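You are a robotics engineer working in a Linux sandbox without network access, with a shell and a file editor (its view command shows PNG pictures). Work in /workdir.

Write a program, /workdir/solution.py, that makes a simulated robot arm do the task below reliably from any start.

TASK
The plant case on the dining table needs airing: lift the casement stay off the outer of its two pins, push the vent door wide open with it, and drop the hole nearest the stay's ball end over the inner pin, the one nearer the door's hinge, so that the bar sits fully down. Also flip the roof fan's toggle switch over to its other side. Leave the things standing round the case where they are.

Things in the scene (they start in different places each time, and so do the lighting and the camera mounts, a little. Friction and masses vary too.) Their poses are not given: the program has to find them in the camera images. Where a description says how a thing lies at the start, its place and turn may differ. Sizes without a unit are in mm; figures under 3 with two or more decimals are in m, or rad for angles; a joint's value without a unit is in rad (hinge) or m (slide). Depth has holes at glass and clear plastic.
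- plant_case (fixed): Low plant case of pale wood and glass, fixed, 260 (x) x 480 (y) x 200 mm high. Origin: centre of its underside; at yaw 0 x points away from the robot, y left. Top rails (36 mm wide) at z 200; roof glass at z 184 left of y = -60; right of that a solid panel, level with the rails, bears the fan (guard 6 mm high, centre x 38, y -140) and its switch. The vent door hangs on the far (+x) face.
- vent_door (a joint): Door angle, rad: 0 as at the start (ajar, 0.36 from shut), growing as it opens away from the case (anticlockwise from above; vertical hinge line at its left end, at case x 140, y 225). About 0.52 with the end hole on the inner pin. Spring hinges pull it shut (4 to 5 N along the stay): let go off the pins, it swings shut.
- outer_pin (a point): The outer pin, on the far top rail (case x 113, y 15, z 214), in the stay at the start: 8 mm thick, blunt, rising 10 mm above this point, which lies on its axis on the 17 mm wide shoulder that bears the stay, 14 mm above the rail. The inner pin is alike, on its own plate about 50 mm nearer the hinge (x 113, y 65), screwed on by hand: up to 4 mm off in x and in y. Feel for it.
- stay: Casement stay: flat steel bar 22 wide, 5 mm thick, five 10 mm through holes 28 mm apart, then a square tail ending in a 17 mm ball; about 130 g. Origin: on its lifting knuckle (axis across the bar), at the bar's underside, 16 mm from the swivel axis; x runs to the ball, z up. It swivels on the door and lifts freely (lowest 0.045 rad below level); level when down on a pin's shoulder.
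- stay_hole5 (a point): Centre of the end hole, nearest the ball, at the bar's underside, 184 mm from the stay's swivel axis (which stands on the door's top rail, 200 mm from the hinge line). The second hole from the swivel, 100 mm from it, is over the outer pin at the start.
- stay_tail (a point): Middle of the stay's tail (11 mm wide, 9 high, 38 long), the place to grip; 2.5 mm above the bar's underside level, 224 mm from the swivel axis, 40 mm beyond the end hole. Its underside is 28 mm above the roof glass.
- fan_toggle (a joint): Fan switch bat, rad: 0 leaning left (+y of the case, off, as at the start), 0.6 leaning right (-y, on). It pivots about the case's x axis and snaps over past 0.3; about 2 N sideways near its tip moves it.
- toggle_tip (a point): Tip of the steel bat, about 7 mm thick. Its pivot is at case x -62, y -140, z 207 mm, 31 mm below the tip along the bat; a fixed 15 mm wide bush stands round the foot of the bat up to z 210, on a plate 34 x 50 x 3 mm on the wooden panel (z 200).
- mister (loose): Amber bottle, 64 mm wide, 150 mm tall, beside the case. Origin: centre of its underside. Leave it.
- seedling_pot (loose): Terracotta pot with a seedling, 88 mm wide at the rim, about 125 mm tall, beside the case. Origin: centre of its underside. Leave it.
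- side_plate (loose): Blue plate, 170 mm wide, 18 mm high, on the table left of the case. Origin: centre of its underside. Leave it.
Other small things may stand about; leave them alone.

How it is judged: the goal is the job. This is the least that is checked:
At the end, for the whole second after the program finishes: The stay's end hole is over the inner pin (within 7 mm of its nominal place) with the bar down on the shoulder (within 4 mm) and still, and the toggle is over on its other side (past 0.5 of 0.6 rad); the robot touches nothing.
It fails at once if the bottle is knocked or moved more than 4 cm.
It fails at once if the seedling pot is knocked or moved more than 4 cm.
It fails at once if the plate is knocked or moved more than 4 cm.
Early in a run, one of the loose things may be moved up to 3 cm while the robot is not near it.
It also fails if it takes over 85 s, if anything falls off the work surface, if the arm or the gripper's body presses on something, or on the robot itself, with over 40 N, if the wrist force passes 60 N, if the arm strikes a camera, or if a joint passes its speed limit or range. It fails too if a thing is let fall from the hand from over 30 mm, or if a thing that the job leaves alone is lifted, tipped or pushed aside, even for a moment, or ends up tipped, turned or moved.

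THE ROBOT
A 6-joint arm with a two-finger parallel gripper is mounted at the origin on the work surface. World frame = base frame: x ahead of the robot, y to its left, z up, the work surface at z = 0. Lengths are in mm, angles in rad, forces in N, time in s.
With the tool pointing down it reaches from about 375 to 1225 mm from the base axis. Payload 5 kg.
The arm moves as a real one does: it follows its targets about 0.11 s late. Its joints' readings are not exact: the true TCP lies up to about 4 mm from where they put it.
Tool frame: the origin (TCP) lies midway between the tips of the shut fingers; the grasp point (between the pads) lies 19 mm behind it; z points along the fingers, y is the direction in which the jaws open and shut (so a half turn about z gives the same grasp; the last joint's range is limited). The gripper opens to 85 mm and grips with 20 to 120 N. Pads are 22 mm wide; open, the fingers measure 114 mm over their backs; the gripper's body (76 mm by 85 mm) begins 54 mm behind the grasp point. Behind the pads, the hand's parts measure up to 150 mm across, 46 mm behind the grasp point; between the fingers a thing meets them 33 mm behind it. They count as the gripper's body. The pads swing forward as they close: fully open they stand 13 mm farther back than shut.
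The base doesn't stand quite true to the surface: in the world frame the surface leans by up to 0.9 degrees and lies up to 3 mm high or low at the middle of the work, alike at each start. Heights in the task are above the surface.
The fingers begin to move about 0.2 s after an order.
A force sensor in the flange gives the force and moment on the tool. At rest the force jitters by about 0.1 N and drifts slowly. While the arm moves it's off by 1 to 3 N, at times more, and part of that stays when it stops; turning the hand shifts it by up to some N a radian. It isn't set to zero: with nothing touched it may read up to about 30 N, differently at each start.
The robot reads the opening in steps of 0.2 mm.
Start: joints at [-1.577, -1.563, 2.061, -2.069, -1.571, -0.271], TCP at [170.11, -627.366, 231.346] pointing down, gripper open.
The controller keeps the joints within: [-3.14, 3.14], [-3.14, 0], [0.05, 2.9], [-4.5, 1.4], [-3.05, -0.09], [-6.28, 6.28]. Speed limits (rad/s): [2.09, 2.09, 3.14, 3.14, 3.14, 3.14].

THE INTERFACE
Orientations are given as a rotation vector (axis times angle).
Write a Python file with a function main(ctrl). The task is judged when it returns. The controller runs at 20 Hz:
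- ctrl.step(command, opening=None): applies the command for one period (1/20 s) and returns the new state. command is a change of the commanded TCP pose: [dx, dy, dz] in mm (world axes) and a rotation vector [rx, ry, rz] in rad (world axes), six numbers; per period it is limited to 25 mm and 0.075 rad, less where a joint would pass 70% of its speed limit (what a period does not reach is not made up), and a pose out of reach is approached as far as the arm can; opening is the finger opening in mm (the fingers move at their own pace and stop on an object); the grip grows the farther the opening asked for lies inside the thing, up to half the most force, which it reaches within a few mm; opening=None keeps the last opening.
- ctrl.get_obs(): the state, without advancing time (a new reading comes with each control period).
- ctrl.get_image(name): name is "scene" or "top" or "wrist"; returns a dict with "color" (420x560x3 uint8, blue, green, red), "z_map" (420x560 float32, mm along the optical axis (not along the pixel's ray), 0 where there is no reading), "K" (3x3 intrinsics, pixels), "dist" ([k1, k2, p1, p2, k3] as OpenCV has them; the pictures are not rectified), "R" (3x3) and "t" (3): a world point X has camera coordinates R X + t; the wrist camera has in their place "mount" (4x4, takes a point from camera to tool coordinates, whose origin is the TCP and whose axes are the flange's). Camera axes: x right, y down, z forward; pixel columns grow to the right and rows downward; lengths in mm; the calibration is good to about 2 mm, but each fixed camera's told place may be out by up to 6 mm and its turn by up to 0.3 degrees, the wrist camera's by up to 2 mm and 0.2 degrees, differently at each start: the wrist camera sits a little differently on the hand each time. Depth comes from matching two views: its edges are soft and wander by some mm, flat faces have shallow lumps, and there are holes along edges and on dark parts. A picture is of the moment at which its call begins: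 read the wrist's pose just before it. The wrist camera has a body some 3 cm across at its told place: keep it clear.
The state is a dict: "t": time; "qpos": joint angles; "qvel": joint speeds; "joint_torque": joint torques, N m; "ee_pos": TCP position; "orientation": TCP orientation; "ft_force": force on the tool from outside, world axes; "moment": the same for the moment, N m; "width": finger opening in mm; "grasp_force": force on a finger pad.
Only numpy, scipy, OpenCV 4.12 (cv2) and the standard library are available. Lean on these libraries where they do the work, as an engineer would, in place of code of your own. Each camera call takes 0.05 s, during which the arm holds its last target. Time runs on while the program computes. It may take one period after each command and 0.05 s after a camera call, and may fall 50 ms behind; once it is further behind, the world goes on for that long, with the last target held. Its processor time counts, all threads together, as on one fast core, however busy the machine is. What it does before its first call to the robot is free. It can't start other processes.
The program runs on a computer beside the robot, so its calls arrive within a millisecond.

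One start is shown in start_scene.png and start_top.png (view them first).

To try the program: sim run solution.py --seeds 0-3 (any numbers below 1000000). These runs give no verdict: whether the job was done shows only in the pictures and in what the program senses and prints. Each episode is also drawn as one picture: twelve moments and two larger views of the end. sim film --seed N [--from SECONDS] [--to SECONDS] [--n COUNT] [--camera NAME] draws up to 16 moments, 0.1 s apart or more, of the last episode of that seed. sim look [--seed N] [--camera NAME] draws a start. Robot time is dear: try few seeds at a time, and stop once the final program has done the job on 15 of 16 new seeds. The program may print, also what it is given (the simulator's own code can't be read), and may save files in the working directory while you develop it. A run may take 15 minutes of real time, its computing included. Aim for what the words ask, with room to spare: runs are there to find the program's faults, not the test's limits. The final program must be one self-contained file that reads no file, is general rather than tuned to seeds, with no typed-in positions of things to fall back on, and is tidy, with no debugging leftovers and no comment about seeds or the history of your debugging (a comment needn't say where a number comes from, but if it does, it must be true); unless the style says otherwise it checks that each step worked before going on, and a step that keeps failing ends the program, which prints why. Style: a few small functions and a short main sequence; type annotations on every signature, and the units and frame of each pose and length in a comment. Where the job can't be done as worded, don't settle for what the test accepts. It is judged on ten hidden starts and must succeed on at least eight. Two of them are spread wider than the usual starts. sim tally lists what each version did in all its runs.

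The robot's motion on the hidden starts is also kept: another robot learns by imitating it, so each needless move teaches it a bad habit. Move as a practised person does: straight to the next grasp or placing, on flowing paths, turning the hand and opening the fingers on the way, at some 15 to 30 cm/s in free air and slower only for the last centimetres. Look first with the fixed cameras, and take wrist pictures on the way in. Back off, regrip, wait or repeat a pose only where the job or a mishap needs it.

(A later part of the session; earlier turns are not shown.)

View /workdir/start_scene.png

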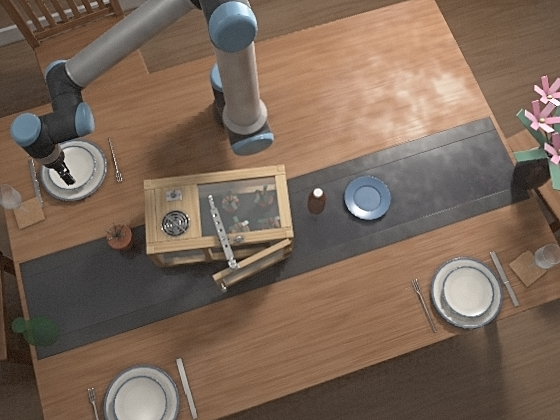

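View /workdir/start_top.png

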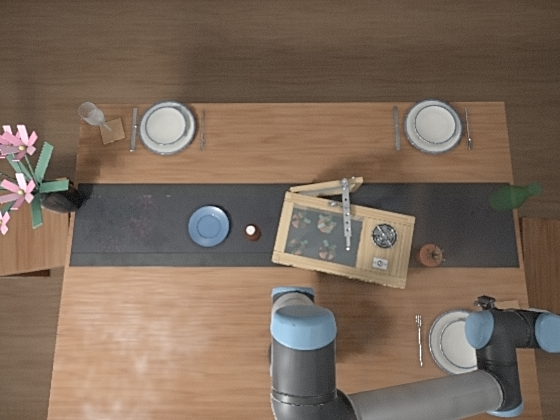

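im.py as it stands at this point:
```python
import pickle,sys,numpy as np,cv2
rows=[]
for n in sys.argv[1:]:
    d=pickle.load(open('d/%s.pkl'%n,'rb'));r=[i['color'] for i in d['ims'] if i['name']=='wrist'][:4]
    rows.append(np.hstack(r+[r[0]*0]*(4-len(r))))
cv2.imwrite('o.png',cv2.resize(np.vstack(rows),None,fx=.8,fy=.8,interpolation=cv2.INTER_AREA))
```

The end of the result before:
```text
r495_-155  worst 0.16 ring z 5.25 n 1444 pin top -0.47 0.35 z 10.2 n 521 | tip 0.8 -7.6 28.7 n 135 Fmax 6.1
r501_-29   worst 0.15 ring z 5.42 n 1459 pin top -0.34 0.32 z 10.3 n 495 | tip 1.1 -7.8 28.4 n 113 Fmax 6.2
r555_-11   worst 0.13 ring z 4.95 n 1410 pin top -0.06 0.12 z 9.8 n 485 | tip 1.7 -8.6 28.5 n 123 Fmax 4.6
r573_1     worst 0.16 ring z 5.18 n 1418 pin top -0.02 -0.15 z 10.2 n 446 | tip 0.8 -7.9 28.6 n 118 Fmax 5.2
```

```bash
cd /workdir; mkdir -p old; mv d/r*.pkl old/; sim run dbg.py --seeds 100-107 | grep -v -e drawn -e jaw_c; python3 off.py
```

```text
seed 100: ran (11.85 s)
  peaks (forces smoothed over 0.04 s; joint_speed as a share of its limit): {'wrist_N': 11.65, 'joint_speed': 0.29}
  printed:
     0.00 find_case [ 549.  -11.    0. -230.    0.    0.]
     3.10 find_bar [ 1.29  1.13 -0.07 -4.76 -0.19  2.32]
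     3.10 refine_case [ 551.72  -11.46    3.02 -234.73   -8.69   -6.75]
     5.45 find_bar [ 0.19 -0.28 -0.13  2.29 -5.21  1.44]
     5.45 find_inner_pin [117.53  66.53 214.  ]
     7.35 lower_to_touch 0.18
    10.50 toggle_is_on 1.0
    Done: the stay is on the inner pin and the fan is switched on.
    r549_-11
seed 101: ran (11.75 s)
  peaks (forces smoothed over 0.04 s; joint_speed as a share of its limit): {'wrist_N': 10.68, 'joint_speed': 0.3}
  printed:
     0.00 find_case [519. -11.   0.  45.   0.   0.]
     3.05 find_bar [-1.53 -3.41 -0.09 -3.42 -0.16  2.71]
     3.05 refine_case [519.64 -16.25   3.31  41.6   -5.53  -8.5 ]
     5.40 find_bar [ 0.43 -0.22 -0.16  5.01 -5.86 -1.86]
     5.40 find_inner_pin [112.44  69.05 214.  ]
     7.25 lower_to_touch 0.3
    10.40 toggle_is_on 1.0
    Done: the stay is on the inner pin and the fan is switched on.
    r519_-11
seed 102: ran (11.6 s)
  peaks (forces smoothed over 0.04 s; joint_speed as a share of its limit): {'wrist_N': 11.45, 'joint_speed': 0.3}
  printed:
     0.00 find_case [ 483.  -83.    0. -100.    0.    0.]
     2.80 find_bar [-2.87 -4.21 -0.11 -5.12 -1.95  1.2 ]
     2.80 refine_case [ 481.91  -89.25    0.82 -105.09   -6.84   -8.63]
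     5.20 find_bar [ 0.33 -0.25 -0.15  2.62 -5.31  3.12]
     5.20 find_inner_pin [115.39  65.   214.  ]
     7.10 lower_to_touch 0.31
    10.25 toggle_is_on 1.0
    Done: the stay is on the inner pin and the fan is switched on.
    r483_-83
seed 103: ran (11.55 s)
  peaks (forces smoothed over 0.04 s; joint_speed as a share of its limit): {'wrist_N': 11.9, 'joint_speed': 0.3}
  printed:
     0.00 find_case [471. -71.   0. 185.   0.   0.]
     2.80 find_bar [ -6.22  -8.25  -0.13 -11.95  -3.14   7.82]
     2.80 refine_case [469.64 -82.56   2.34 173.07  -3.5  -10.14]
     5.20 find_bar [ 0.43 -0.27 -0.04  5.82 -6.34  1.6 ]
     5.20 find_inner_pin [117.06  62.56 214.  ]
     7.05 lower_to_touch 0.52
    10.20 toggle_is_on 1.0
    Done: the stay is on the inner pin and the fan is switched on.
    r471_-71
seed 104: ran (12.1 s)
  peaks (forces smoothed over 0.04 s; joint_speed as a share of its limit): {'wrist_N': 11.49, 'joint_speed': 0.32}
  printed:
     0.00 find_case [ 525.   85.    0. -170.    0.    0.]
     3.35 find_bar [ -0.78  -2.05  -0.03 -21.91  -0.48   5.36]
     3.35 refine_case [ 526.12   81.79    2.2  -191.87   -9.36   -7.1 ]
     5.75 find_bar [ 0.07 -0.14  0.11  2.89 -5.48  2.56]
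     5.75 find_inner_pin [112.65  67.77 214.  ]
     7.60 lower_to_touch 0.36
    10.75 toggle_is_on 1.0
    Done: the stay is on the inner pin and the fan is switched on.
    r525_85
seed 105: ran (12.0 s)
  peaks (forces smoothed over 0.04 s; joint_speed as a share of its limit): {'wrist_N': 10.86, 'joint_speed': 0.31}
  printed:
     0.00 find_case [525.  31.   0.  15.   0.   0.]
     3.20 find_bar [ -0.07  -2.81  -0.15 -14.17   0.48   4.92]
     3.20 refine_case [527.23  27.41   2.65   0.86  -7.84  -6.42]
     5.60 find_bar [ 0.31 -0.32 -0.21  2.53 -3.57 -0.81]
     5.60 find_inner_pin [113.22  63.11 214.  ]
     7.50 lower_to_touch 0.04
    10.65 toggle_is_on 1.0
    Done: the stay is on the inner pin and the fan is switched on.
    r525_31
seed 106: ran (11.15 s)
  peaks (forces smoothed over 0.04 s; joint_speed as a share of its limit): {'wrist_N': 10.27, 'joint_speed': 0.26}
  printed:
     0.00 find_case [ 483. -215.    0.  -15.    0.    0.]
     2.40 find_bar [-0.76  1.6  -0.06 -7.45  0.06  4.73]
     2.40 refine_case [ 482.97 -214.62    3.46  -22.44   -5.24   -6.11]
     4.75 find_bar [ 0.26 -0.41 -0.07  1.93 -4.33  2.37]
     4.75 find_inner_pin [117.87  62.57 214.  ]
     6.65 lower_to_touch 0.3
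     9.80 toggle_is_on 1.0
    Done: the stay is on the inner pin and the fan is switched on.
    r483_-215
seed 107: ran (11.55 s)
  peaks (forces smoothed over 0.04 s; joint_speed as a share of its limit): {'wrist_N': 9.69, 'joint_speed': 0.3}
  printed:
     0.00 find_case [471. -59.   0. 115.   0.   0.]
     2.85 find_bar [-2.84  3.23 -0.05  0.01 -1.35  0.31]
     2.85 refine_case [468.72 -58.01   0.56 115.03  -6.72  -6.27]
     5.25 find_bar [ 0.18 -0.41  0.32  2.15 -4.43  0.51]
     5.25 find_inner_pin [113.97  61.95 214.  ]
     7.05 lower_to_touch 0.39
    10.20 toggle_is_on 1.0
    Done: the stay is on the inner pin and the fan is switched on.
    r471_-59
8 run
r471_-59   worst 0.00 ring z 5.39 n 1422 pin top -0.16 -0.19 z 10.4 n 486 | tip 0.5 -7.7 28.7 n 139 Fmax 6.7
r471_-71   worst 0.00 ring z 5.47 n 1464 pin top -0.26 0.29 z 10.4 n 463 | tip 1.0 -7.4 28.2 n 110 Fmax 5.3
r483_-215  worst 0.00 ring z 5.24 n 1489 pin top -0.54 0.25 z 10.2 n 481 | tip 0.9 -7.5 28.5 n 127 Fmax 6.0
r483_-83   worst 0.00 ring z 5.28 n 1439 pin top -0.17 0.39 z 10.2 n 461 | tip 0.9 -8.0 28.2 n 117 Fmax 5.7
r519_-11   worst 0.00 ring z 5.30 n 1422 pin top -0.20 0.10 z 10.3 n 516 | tip 1.2 -7.5 28.3 n 137 Fmax 6.1
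r525_31    worst 0.00 ring z 5.01 n 1432 pin top -0.01 0.02 z 9.8 n 438 | tip 1.0 -7.9 28.6 n 127 Fmax 7.9
r525_85    worst 0.00 ring z 5.34 n 1441 pin top -0.28 0.29 z 10.2 n 525 | tip 0.7 -7.7 28.4 n 134 Fmax 5.2
r549_-11   worst 0.00 ring z 5.15 n 1454 pin top -0.41 0.25 z 10.1 n 491 | tip 1.1 -8.3 28.4 n 130 Fmax 6.0
```

```bash
cd /workdir; sed -n '225,450p' solution.py; python3 im.py $(ls -t d | grep ^r | head -4 | sed s/.pkl//)
```

View /workdir/o.png

```text


def toggle_is_on(view: View, case: Pose) -> bool:
    """Whether the bat's tip leans toward the case's -y."""
    x, y, z = np.moveaxis(view.points(case) - TOGGLE_PIVOT, -1, 0)
    tip = (abs(x) < 10) & (abs(y) < 20) & (z > 23) & (z < 38)
    require(tip.sum() > 15, "the wrist camera does not show the toggle")
    return np.median(y[tip]) < -5


def jaw_centre(view: View) -> float:
    """Tool y (mm) at which the picture puts the middle between the open pads; truly it is 0."""
    x, y, z = np.moveaxis(view.points(view.carrier), -1, 0)
    pads = y[(abs(x) < 16) & (z > -35) & (z < -12)]
    require(min((pads < 0).sum(), (pads > 0).sum()) > 100, "the wrist camera does not show the pads")
    return (np.percentile(pads[pads < 0], 98) + np.percentile(pads[pads > 0], 2)) / 2


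# ---------------------------------------------------------------- moving

def sweep(controls: list[Array], speed: float, start: float = 0.0, end: float = 0.0) -> Array:
    """Points (mm), one a period, along a Bezier curve: at most `speed`, from `start` to `end` mm/s."""
    u = np.linspace(0.0, 1.0, 400)
    curve = BPoly(np.array(controls)[:, None], [0.0, 1.0])
    steps = np.linalg.norm(np.diff(curve(u), axis=0), axis=1) + 1e-9
    s = np.cumsum(steps) - steps / 2
    v = np.sqrt(np.minimum(start**2 + 2 * ACCEL * s, end**2 + 2 * ACCEL * (steps.sum() - s)))
    t = np.append(0.0, np.cumsum(steps / np.minimum(v, speed)))
    return curve(np.interp(np.linspace(0.0, t[-1], max(1, round(t[-1] / DT)) + 1)[1:], t, u))


class Arm:
    """The arm, with its commanded pose and a watch on the wrist force."""

    def __init__(self, ctrl: Any) -> None:
        self.ctrl = ctrl
        self.state = ctrl.get_obs()
        self.target = self.tool()
        self.velocity = np.zeros(3)  # of the target, mm/s, world
        self.rest_force = self.state["ft_force"]  # N, world: the reading with nothing touched
        self.mount: Pose | None = None  # wrist camera to tool frame, once corrected

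    def tool(self) -> Pose:
        """The tool's measured pose."""
        self.state = self.ctrl.get_obs()
        return Pose.from_components(self.state["ee_pos"], Rotation.from_rotvec(self.state["orientation"]))

    def step(self, target: Pose, opening: float | None = None) -> None:
        """One period toward the tool pose `target` and the finger opening (mm)."""
        shift = target.translation - self.target.translation
        turn = (target.rotation * self.target.rotation.inv()).as_rotvec()
        self.state = self.ctrl.step(np.r_[shift, turn], opening)
        self.target, self.velocity = target, shift / DT
        require(np.linalg.norm(self.state["ft_force"] - self.rest_force) < JAM, "the hand has met something")

    def glide(self, via: list[Array], goal: Pose, speed: float, end: float = 0.0,
              opening: float | None = None) -> None:
        """Flow on to `goal`, drawn toward the points `via` (mm, world), turning on the way."""
        here, rotation = self.target.translation, self.target.rotation
        points = sweep([here, *via, goal.translation], speed, np.linalg.norm(self.velocity), end)
        turn = (goal.rotation * rotation.inv()).as_rotvec()
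        for point, u in zip(points, np.arange(1, len(points) + 1) / len(points)):
            self.step(Pose.from_components(point, Rotation.from_rotvec(turn * u * u * (3 - 2 * u)) * rotation),
                      opening)

    def set_fingers(self, opening: float, done: Callable[[dict], bool]) -> bool:
        """Hold still and work the fingers until the state is `done`; False if that never comes."""
        for _ in range(round(2.0 / DT)):
            self.step(self.target, opening)
            if done(self.state):
                return True
        return False

    def wrist_view(self) -> View:
        """A wrist picture. The first one, taken with the jaws open, centres the camera's mount on them."""
        tool = self.tool()
        image = self.ctrl.get_image("wrist")
        view = make_view(image, tool, Pose.from_matrix(image["mount"]))
        if self.mount is None:
            self.mount = pose_at([0.0, -jaw_centre(view), 0.0]) * view.mount
        view.mount = self.mount
        return view

    def look(self, measure: Callable[[View], Reading]) -> Reading:
        """Measure something in a wrist picture; if the picture will not do, stop and take another."""
        for _ in range(TRIES - 1):
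            try:
                return measure(self.wrist_view())
            except StepFailed:
                self.velocity = np.zeros(3)
        return measure(self.wrist_view())


@dataclass
class HeldStay:
    """The stay in the hand, steered by its end hole so that the hand follows the linkage."""
    arm: Arm
    case: Pose
    grip: Pose  # tool to bar frame

    def hole(self, tool: Pose) -> Array:
        """The end hole (mm, case frame) with the hand at `tool`."""
        return (self.case.inv() * tool * self.grip.inv()).translation

    def grip_seen(self, view: View) -> Pose:
        """The grip (tool to bar frame), shifted to put the end hole where the picture shows it."""
        expected = view.carrier * self.grip.inv()
        return pose_at(-(expected.inv() * find_bar(view, expected, within=8.0)).translation) * self.grip

    def step(self, hole: Array) -> None:
        """One period toward the end hole at `hole` (mm, case frame)."""
        self.arm.step(self.case * bar_in_case(hole) * self.grip)

    def glide(self, controls: list[Array], speed: float, end: float = 0.0) -> None:
        """Carry the end hole along a curve with these control points (mm, case frame)."""
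        for hole in sweep([self.hole(self.arm.target), *controls], speed, np.linalg.norm(self.arm.velocity), end):
            self.step(hole)


# ---------------------------------------------------------------- the job

def open_fingers(arm: Arm) -> None:
    """Open the fingers, waiting only until they are off the tail."""
    require(arm.set_fingers(OPEN, lambda state: state["width"] > TAIL_WIDTH + 6), "the fingers did not open")


def grip_stay(arm: Arm, case: Pose) -> HeldStay:
    """Fly in over the tail, take the case's exact pose on the way down, and grip."""
    above = case * START_BAR * pose_at(85 * UP) * TAIL_GRIP  # tool pose for the picture
    start = arm.target.translation  # mm, world
    arm.glide([start + [40, 40, 130], above.translation + 110 * UP], above, FAST, end=120.0, opening=OPEN)
    arm.rest_force = arm.state["ft_force"]
    for _ in range(TRIES):
        case = arm.look(lambda view: refine_case(view, case))
        goal = case * START_BAR * TAIL_GRIP
        arm.glide([goal.translation + 60 * UP, goal.translation + 45 * UP], goal, 120.0)
        gripped = arm.set_fingers(SHUT, lambda state: state["grasp_force"] > 20)
        if gripped and abs(arm.state["width"] - TAIL_WIDTH) < 4:
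            return HeldStay(arm, case, TAIL_GRIP)
        open_fingers(arm)
        arm.glide([], pose_at(85 * UP) * goal, CARRY)
    raise StepFailed("the fingers would not close on the stay's tail")


def open_door(stay: HeldStay) -> Array:
    """Lift the stay off and push it out, looking on the way. Returns the inner pin (mm, case frame)."""
    clear = START_BAR.apply([1.6, 0.0, 22.0])  # end hole (mm, case frame) with the bar just off the pin
    stay.glide([clear - 20 * UP, clear], 50.0, end=50.0)
    beside = bar_in_case(INNER_PIN).apply([-18.0, -22.0, 20.0])  # likewise, where it does not hide the pin
    stay.glide([clear + 16 * UP, beside + [-25, -18, 6], beside], CARRY, end=80.0)
    stay.grip, pin = stay.arm.look(lambda view: (stay.grip_seen(view), find_inner_pin(view, stay.case)))
    return pin


def lower_to_touch(stay: HeldStay, spot: Array) -> float:
    """Lower the end hole over `spot` (mm, case frame) until borne. Returns its height (mm) above it."""
    arm = stay.arm
    free = arm.state["ft_force"][2]
    height = stay.hole(arm.target)[2] - spot[2]
    while height > -4.0:
        height -= DT * np.interp(height, [0.5, 3.0], [CREEP / 3, CREEP])
        stay.step(spot + height * UP)
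        if arm.state["ft_force"][2] - free > TOUCH:
            touch = stay.hole(arm.tool())[2] - spot[2]
            stay.step(spot + touch * UP)
            return touch
    raise StepFailed("the stay met neither the inner pin nor its shoulder")


def seat_stay(stay: HeldStay, pin: Array) -> None:
    """Drop the end hole over `pin` (mm, case frame), feeling round it if the bar lands on its top."""
    rings = [(0.0, 1), (1.4, 6), (2.8, 12)]  # radius in mm, number of tries
    spots = [pin + [radius * np.cos(a), radius * np.sin(a), 0.0]
             for radius, count in rings for a in np.arange(count) * 2 * np.pi / count]
    for spot in spots:
        stay.glide([spot + 18 * UP, spot + 17 * UP, spot + 14 * UP], 80.0, end=CREEP)
        if lower_to_touch(stay, spot) < 2.5:
            return
    raise StepFailed("the end hole would not go over the inner pin")


def release_stay(arm: Arm, case: Pose, pin: Array) -> None:
    """Let go, rise, and see that the bar has stayed down on `pin` (mm, case frame)."""
    open_fingers(arm)
    arm.glide([], pose_at(28 * UP) * arm.target, CARRY, end=CARRY)
    arm.look(lambda view: check_bar_down(view, case, pin))


def flip_toggle(arm: Arm, case: Pose) -> None:
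    """Straddle the bat, push it past its middle with the left pad, rise and look."""
    def hand(pad_y: float, height: float) -> Pose:
        """Tool pose for the left pad's face at this offset from the pivot (mm, case y and z)."""
        return case * Pose.from_components(TOGGLE_PIVOT + [0.0, pad_y - OPEN / 2, height], DOWNWARD)

    for push in (0.0, -1.5, -3.0):  # mm, the pad's last offset from the pivot in case y
        arm.glide([arm.target.translation + 40 * UP, hand(23, 85).translation], hand(23, 34), FAST, end=70.0)
        arm.glide([hand(y, 19).translation for y in (23, 21, 12)], hand(push, 19), 50.0)
        arm.glide([hand(push + 3, 30).translation], hand(push + 3, 90), CARRY)
        if arm.look(lambda view: toggle_is_on(view, case)):
            return
    raise StepFailed("the toggle would not snap over")


def main(ctrl: Any) -> None:
    try:
        arm = Arm(ctrl)
        stay = grip_stay(arm, find_case([fixed_view(ctrl, name) for name in ("top", "scene")]))
        pin = open_door(stay)
        seat_stay(stay, pin)
        release_stay(arm, stay.case, pin)
        flip_toggle(arm, stay.case)
        print("Done: the stay is on the inner pin and the fan is switched on.")
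    except StepFailed as failure:
        print(f"Stopped: {failure}.")
```

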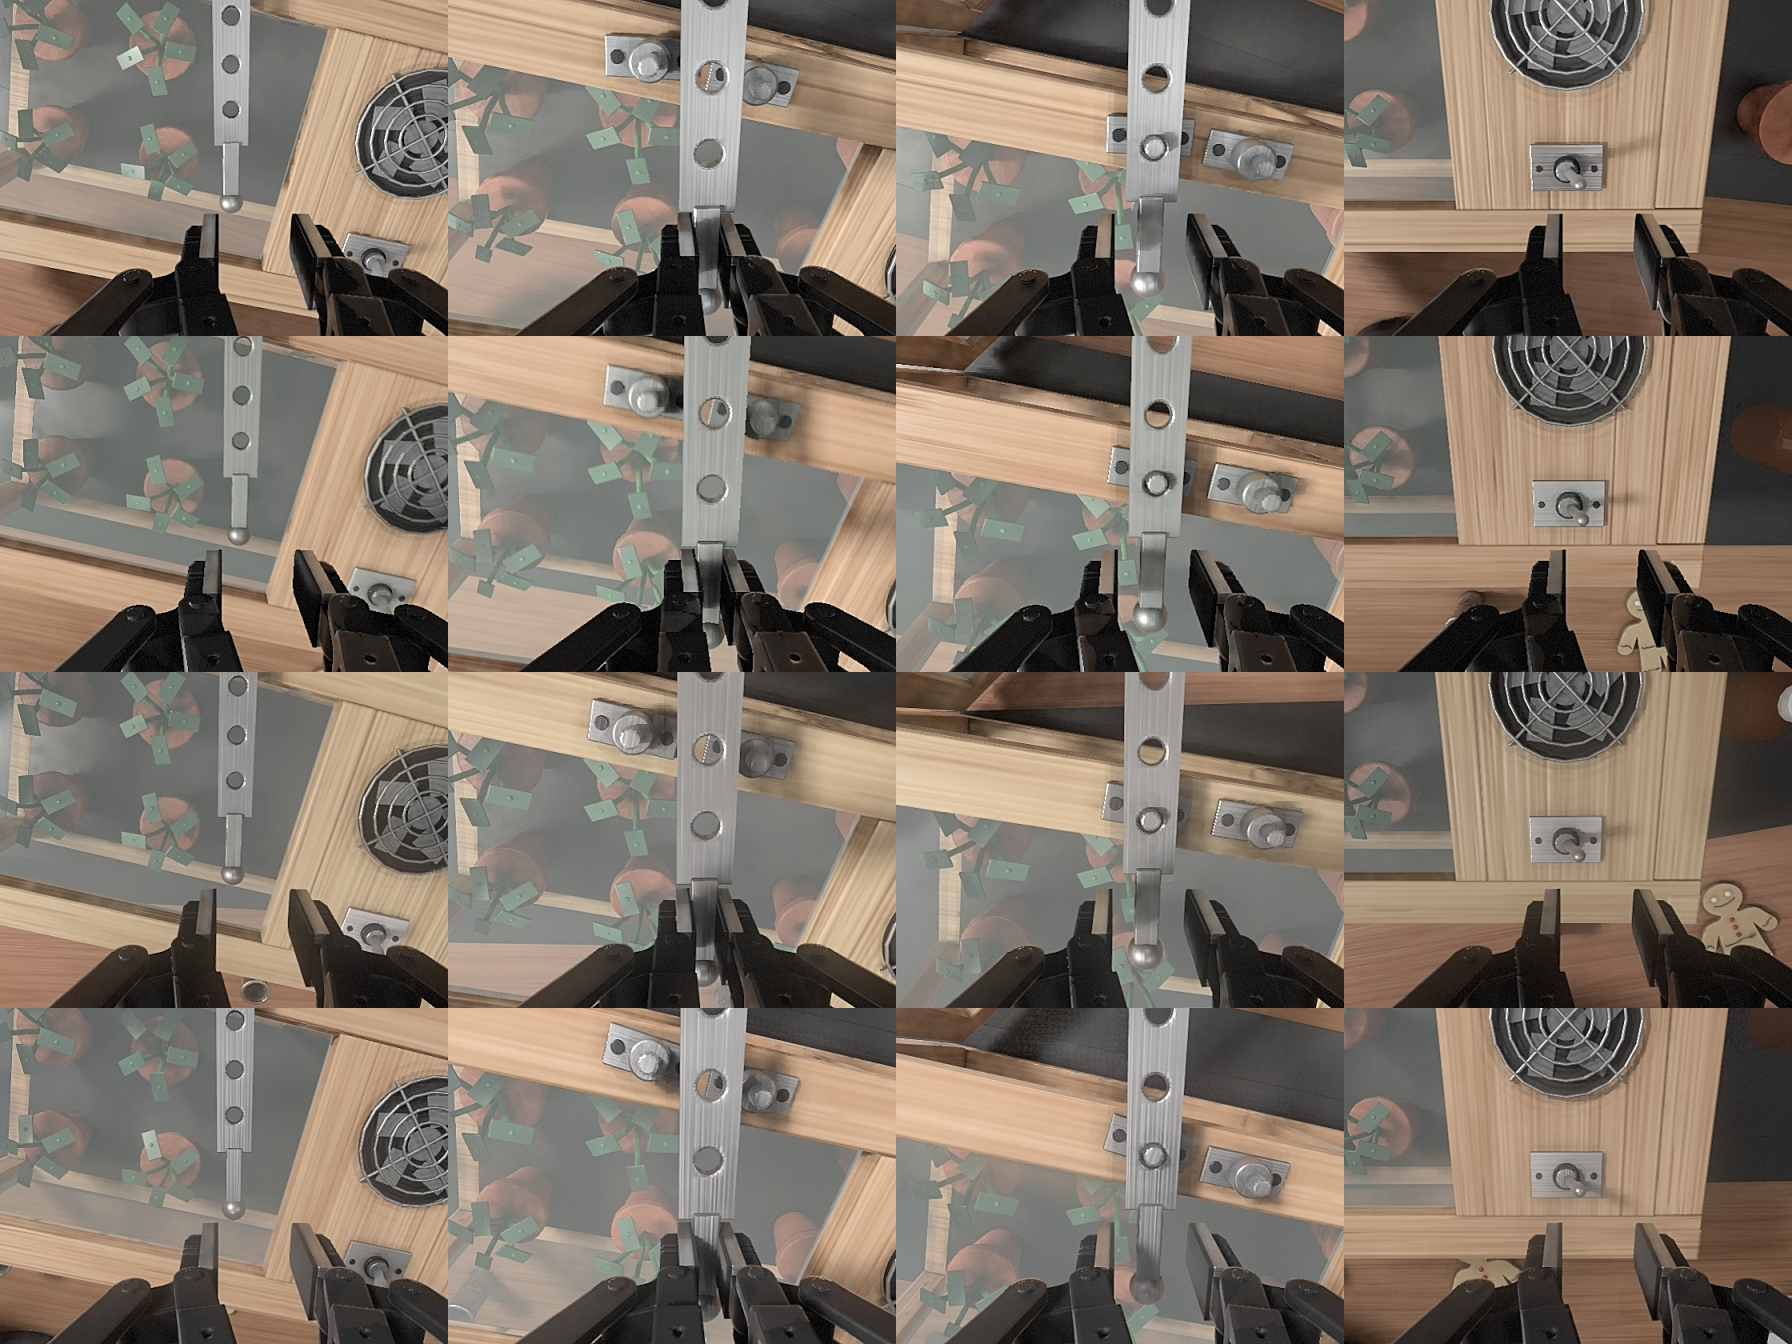

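```bash
cd /workdir; sim run solution.py --seeds 5000-5007 | tee last.txt; python3 - <<'E'
import re,cv2,numpy as np
f=re.findall(r'picture: (\S+)',open('/workdir/last.txt').read());I=[cv2.imread(x) for x in f]
I=[cv2.resize(i[675:],None,fx=.75,fy=.75,interpolation=cv2.INTER_AREA) for i in I]
if len(I)%2:I.append(I[0]*0)
cv2.imwrite('/workdir/o.png',np.vstack([np.hstack(I[k:k+2]) for k in range(0,len(I),2)]))
E
sim tally
```

View /workdir/o.png

```text
seed 5000: ran (11.65 s)
  peaks (forces smoothed over 0.04 s; joint_speed as a share of its limit): {'wrist_N': 11.85, 'joint_speed': 0.3}
  printed:
    Done: the stay is on the inner pin and the fan is switched on.
seed 5001: ran (12.05 s)
  peaks (forces smoothed over 0.04 s; joint_speed as a share of its limit): {'wrist_N': 11.4, 'joint_speed': 0.31}
  printed:
    Done: the stay is on the inner pin and the fan is switched on.
seed 5002: ran (12.05 s)
  peaks (forces smoothed over 0.04 s; joint_speed as a share of its limit): {'wrist_N': 11.19, 'joint_speed': 0.32}
  printed:
    Done: the stay is on the inner pin and the fan is switched on.
seed 5003: ran (11.5 s)
  peaks (forces smoothed over 0.04 s; joint_speed as a share of its limit): {'wrist_N': 10.93, 'joint_speed': 0.3}
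  printed:
    Done: the stay is on the inner pin and the fan is switched on.
seed 5004: ran (11.6 s)
  peaks (forces smoothed over 0.04 s; joint_speed as a share of its limit): {'wrist_N': 12.02, 'joint_speed': 0.3}
  printed:
    Done: the stay is on the inner pin and the fan is switched on.
seed 5005: ran (11.8 s)
  peaks (forces smoothed over 0.04 s; joint_speed as a share of its limit): {'wrist_N': 11.41, 'joint_speed': 0.29}
  printed:
    Done: the stay is on the inner pin and the fan is switched on.
seed 5006: ran (11.75 s)
  peaks (forces smoothed over 0.04 s; joint_speed as a share of its limit): {'wrist_N': 12.44, 'joint_speed': 0.29}
  printed:
    Done: the stay is on the inner pin and the fan is switched on.
seed 5007: ran (11.35 s)
  peaks (forces smoothed over 0.04 s; joint_speed as a share of its limit): {'wrist_N': 11.05, 'joint_speed': 0.26}
  printed:
    Done: the stay is on the inner pin and the fan is switched on.
seed 5000 drawn, picture: /workdir/pics/film_32_5000.png
seed 5001 drawn, picture: /workdir/pics/film_32_5001.png
seed 5002 drawn, picture: /workdir/pics/film_32_5002.png
seed 5003 drawn, picture: /workdir/pics/film_32_5003.png
seed 5004 drawn, picture: /workdir/pics/film_32_5004.png
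seed 5005 drawn, picture: /workdir/pics/film_32_5005.png
seed 5006 drawn, picture: /workdir/pics/film_32_5006.png
seed 5007 drawn, picture: /workdir/pics/film_32_5007.png
8 run
version 1, grab.py: 6 runs, on seeds 0-5; peak wrist force 0 N, highest fall 0 mm, largest shift of a thing to be left alone 0 mm
version 2, ex1.py: 3 runs, on seeds 0-2; peak wrist force 1 N, highest fall 0 mm, largest shift of a thing to be left alone 0 mm
version 3, dbg.py: 3 runs, on seeds 0-1; peak wrist force 22 N, highest fall 0 mm, largest shift of a thing to be left alone 0 mm
version 4, dbg.py: 4 runs, on seeds 2-5; peak wrist force 16 N, highest fall 0 mm, largest shift of a thing to be left alone 0 mm
version 5, dbg.py: 8 runs, on seeds 100-107; peak wrist force 12 N, highest fall 0 mm, largest shift of a thing to be left alone 0 mm
version 6, solution.py as it stands: 8 runs, on seeds 5000-5007; peak wrist force 12 N, highest fall 0 mm, largest shift of a thing to be left alone 0 mm
```

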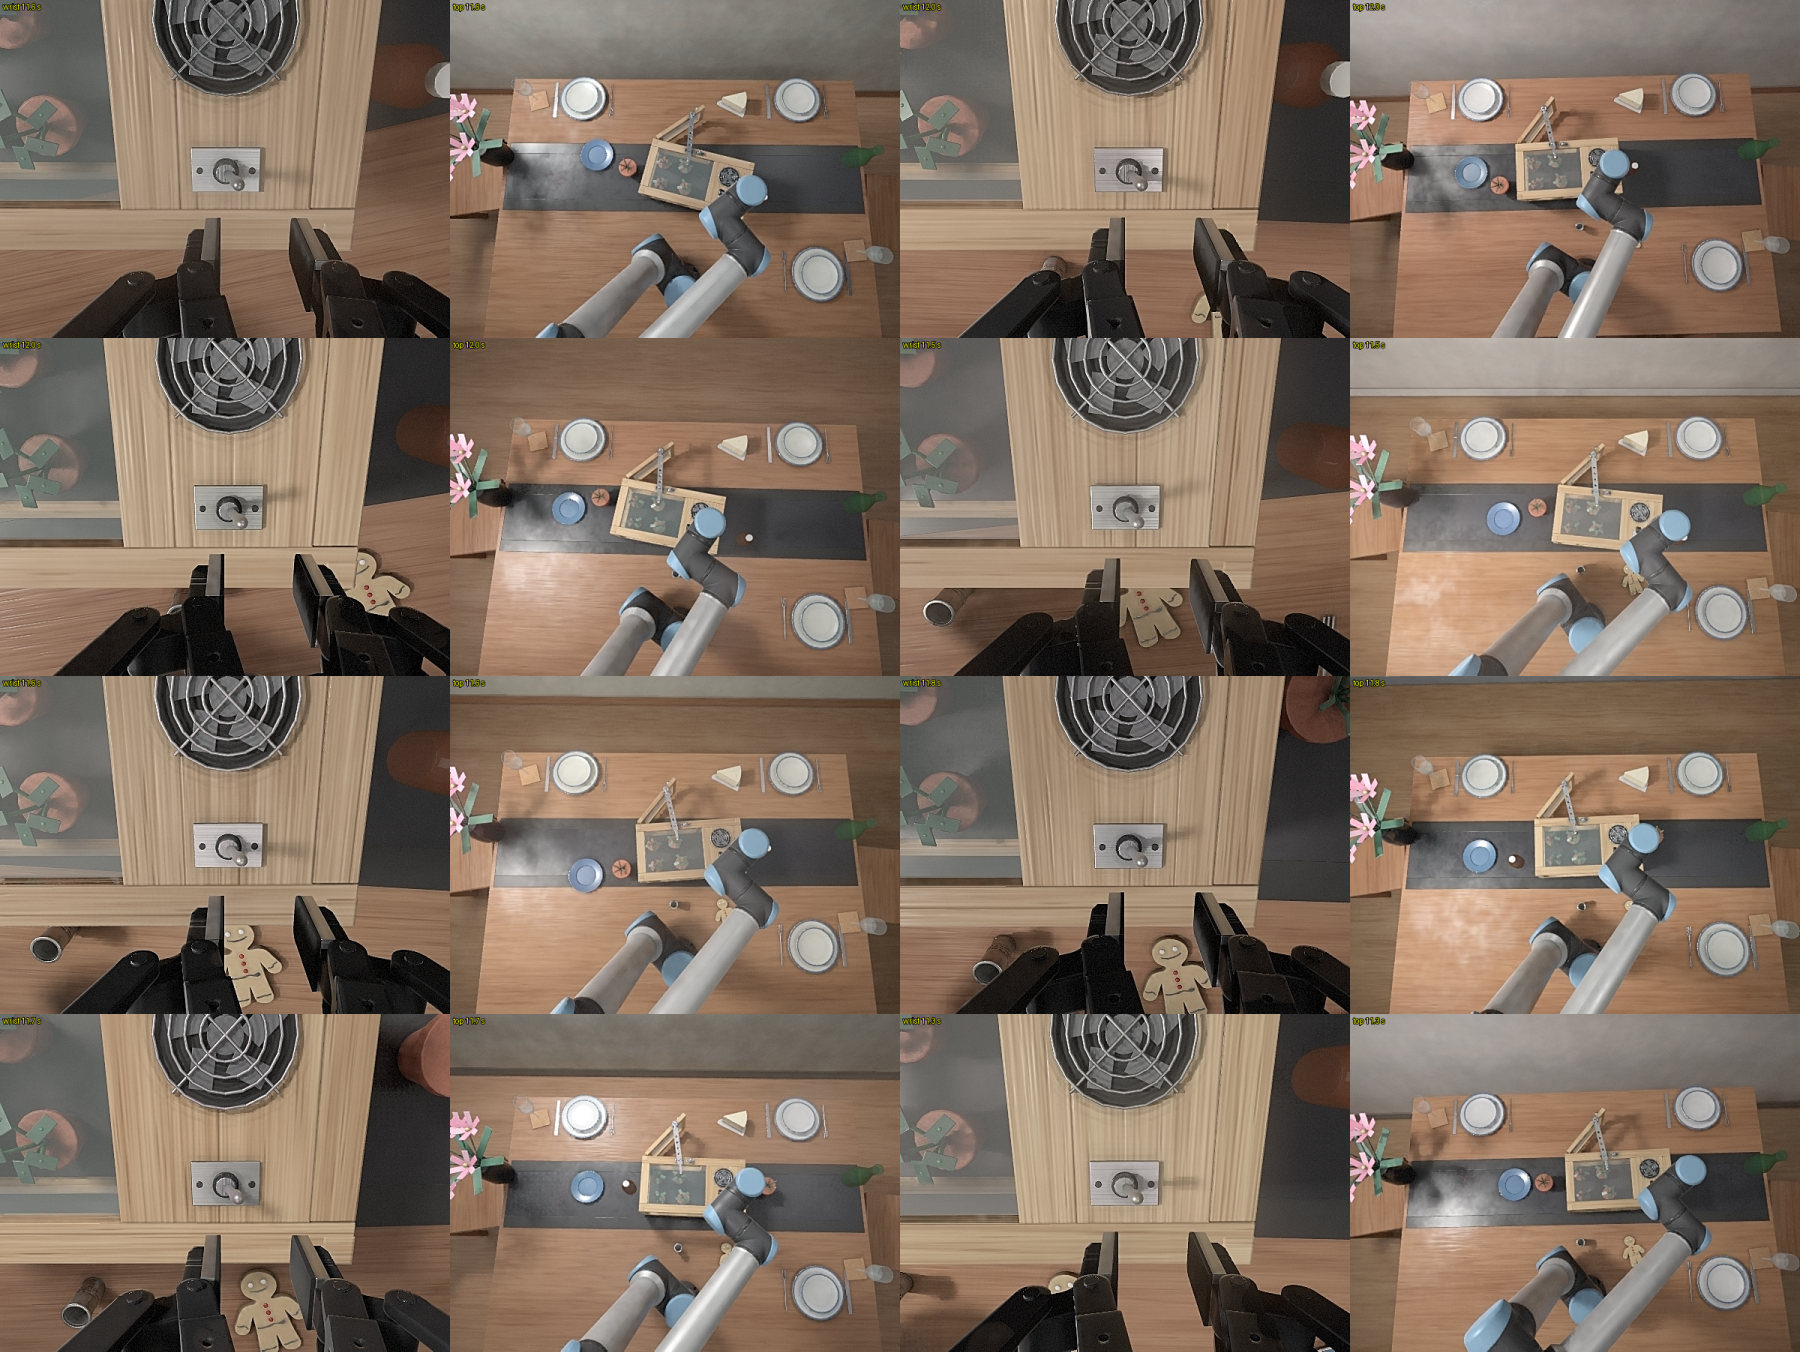

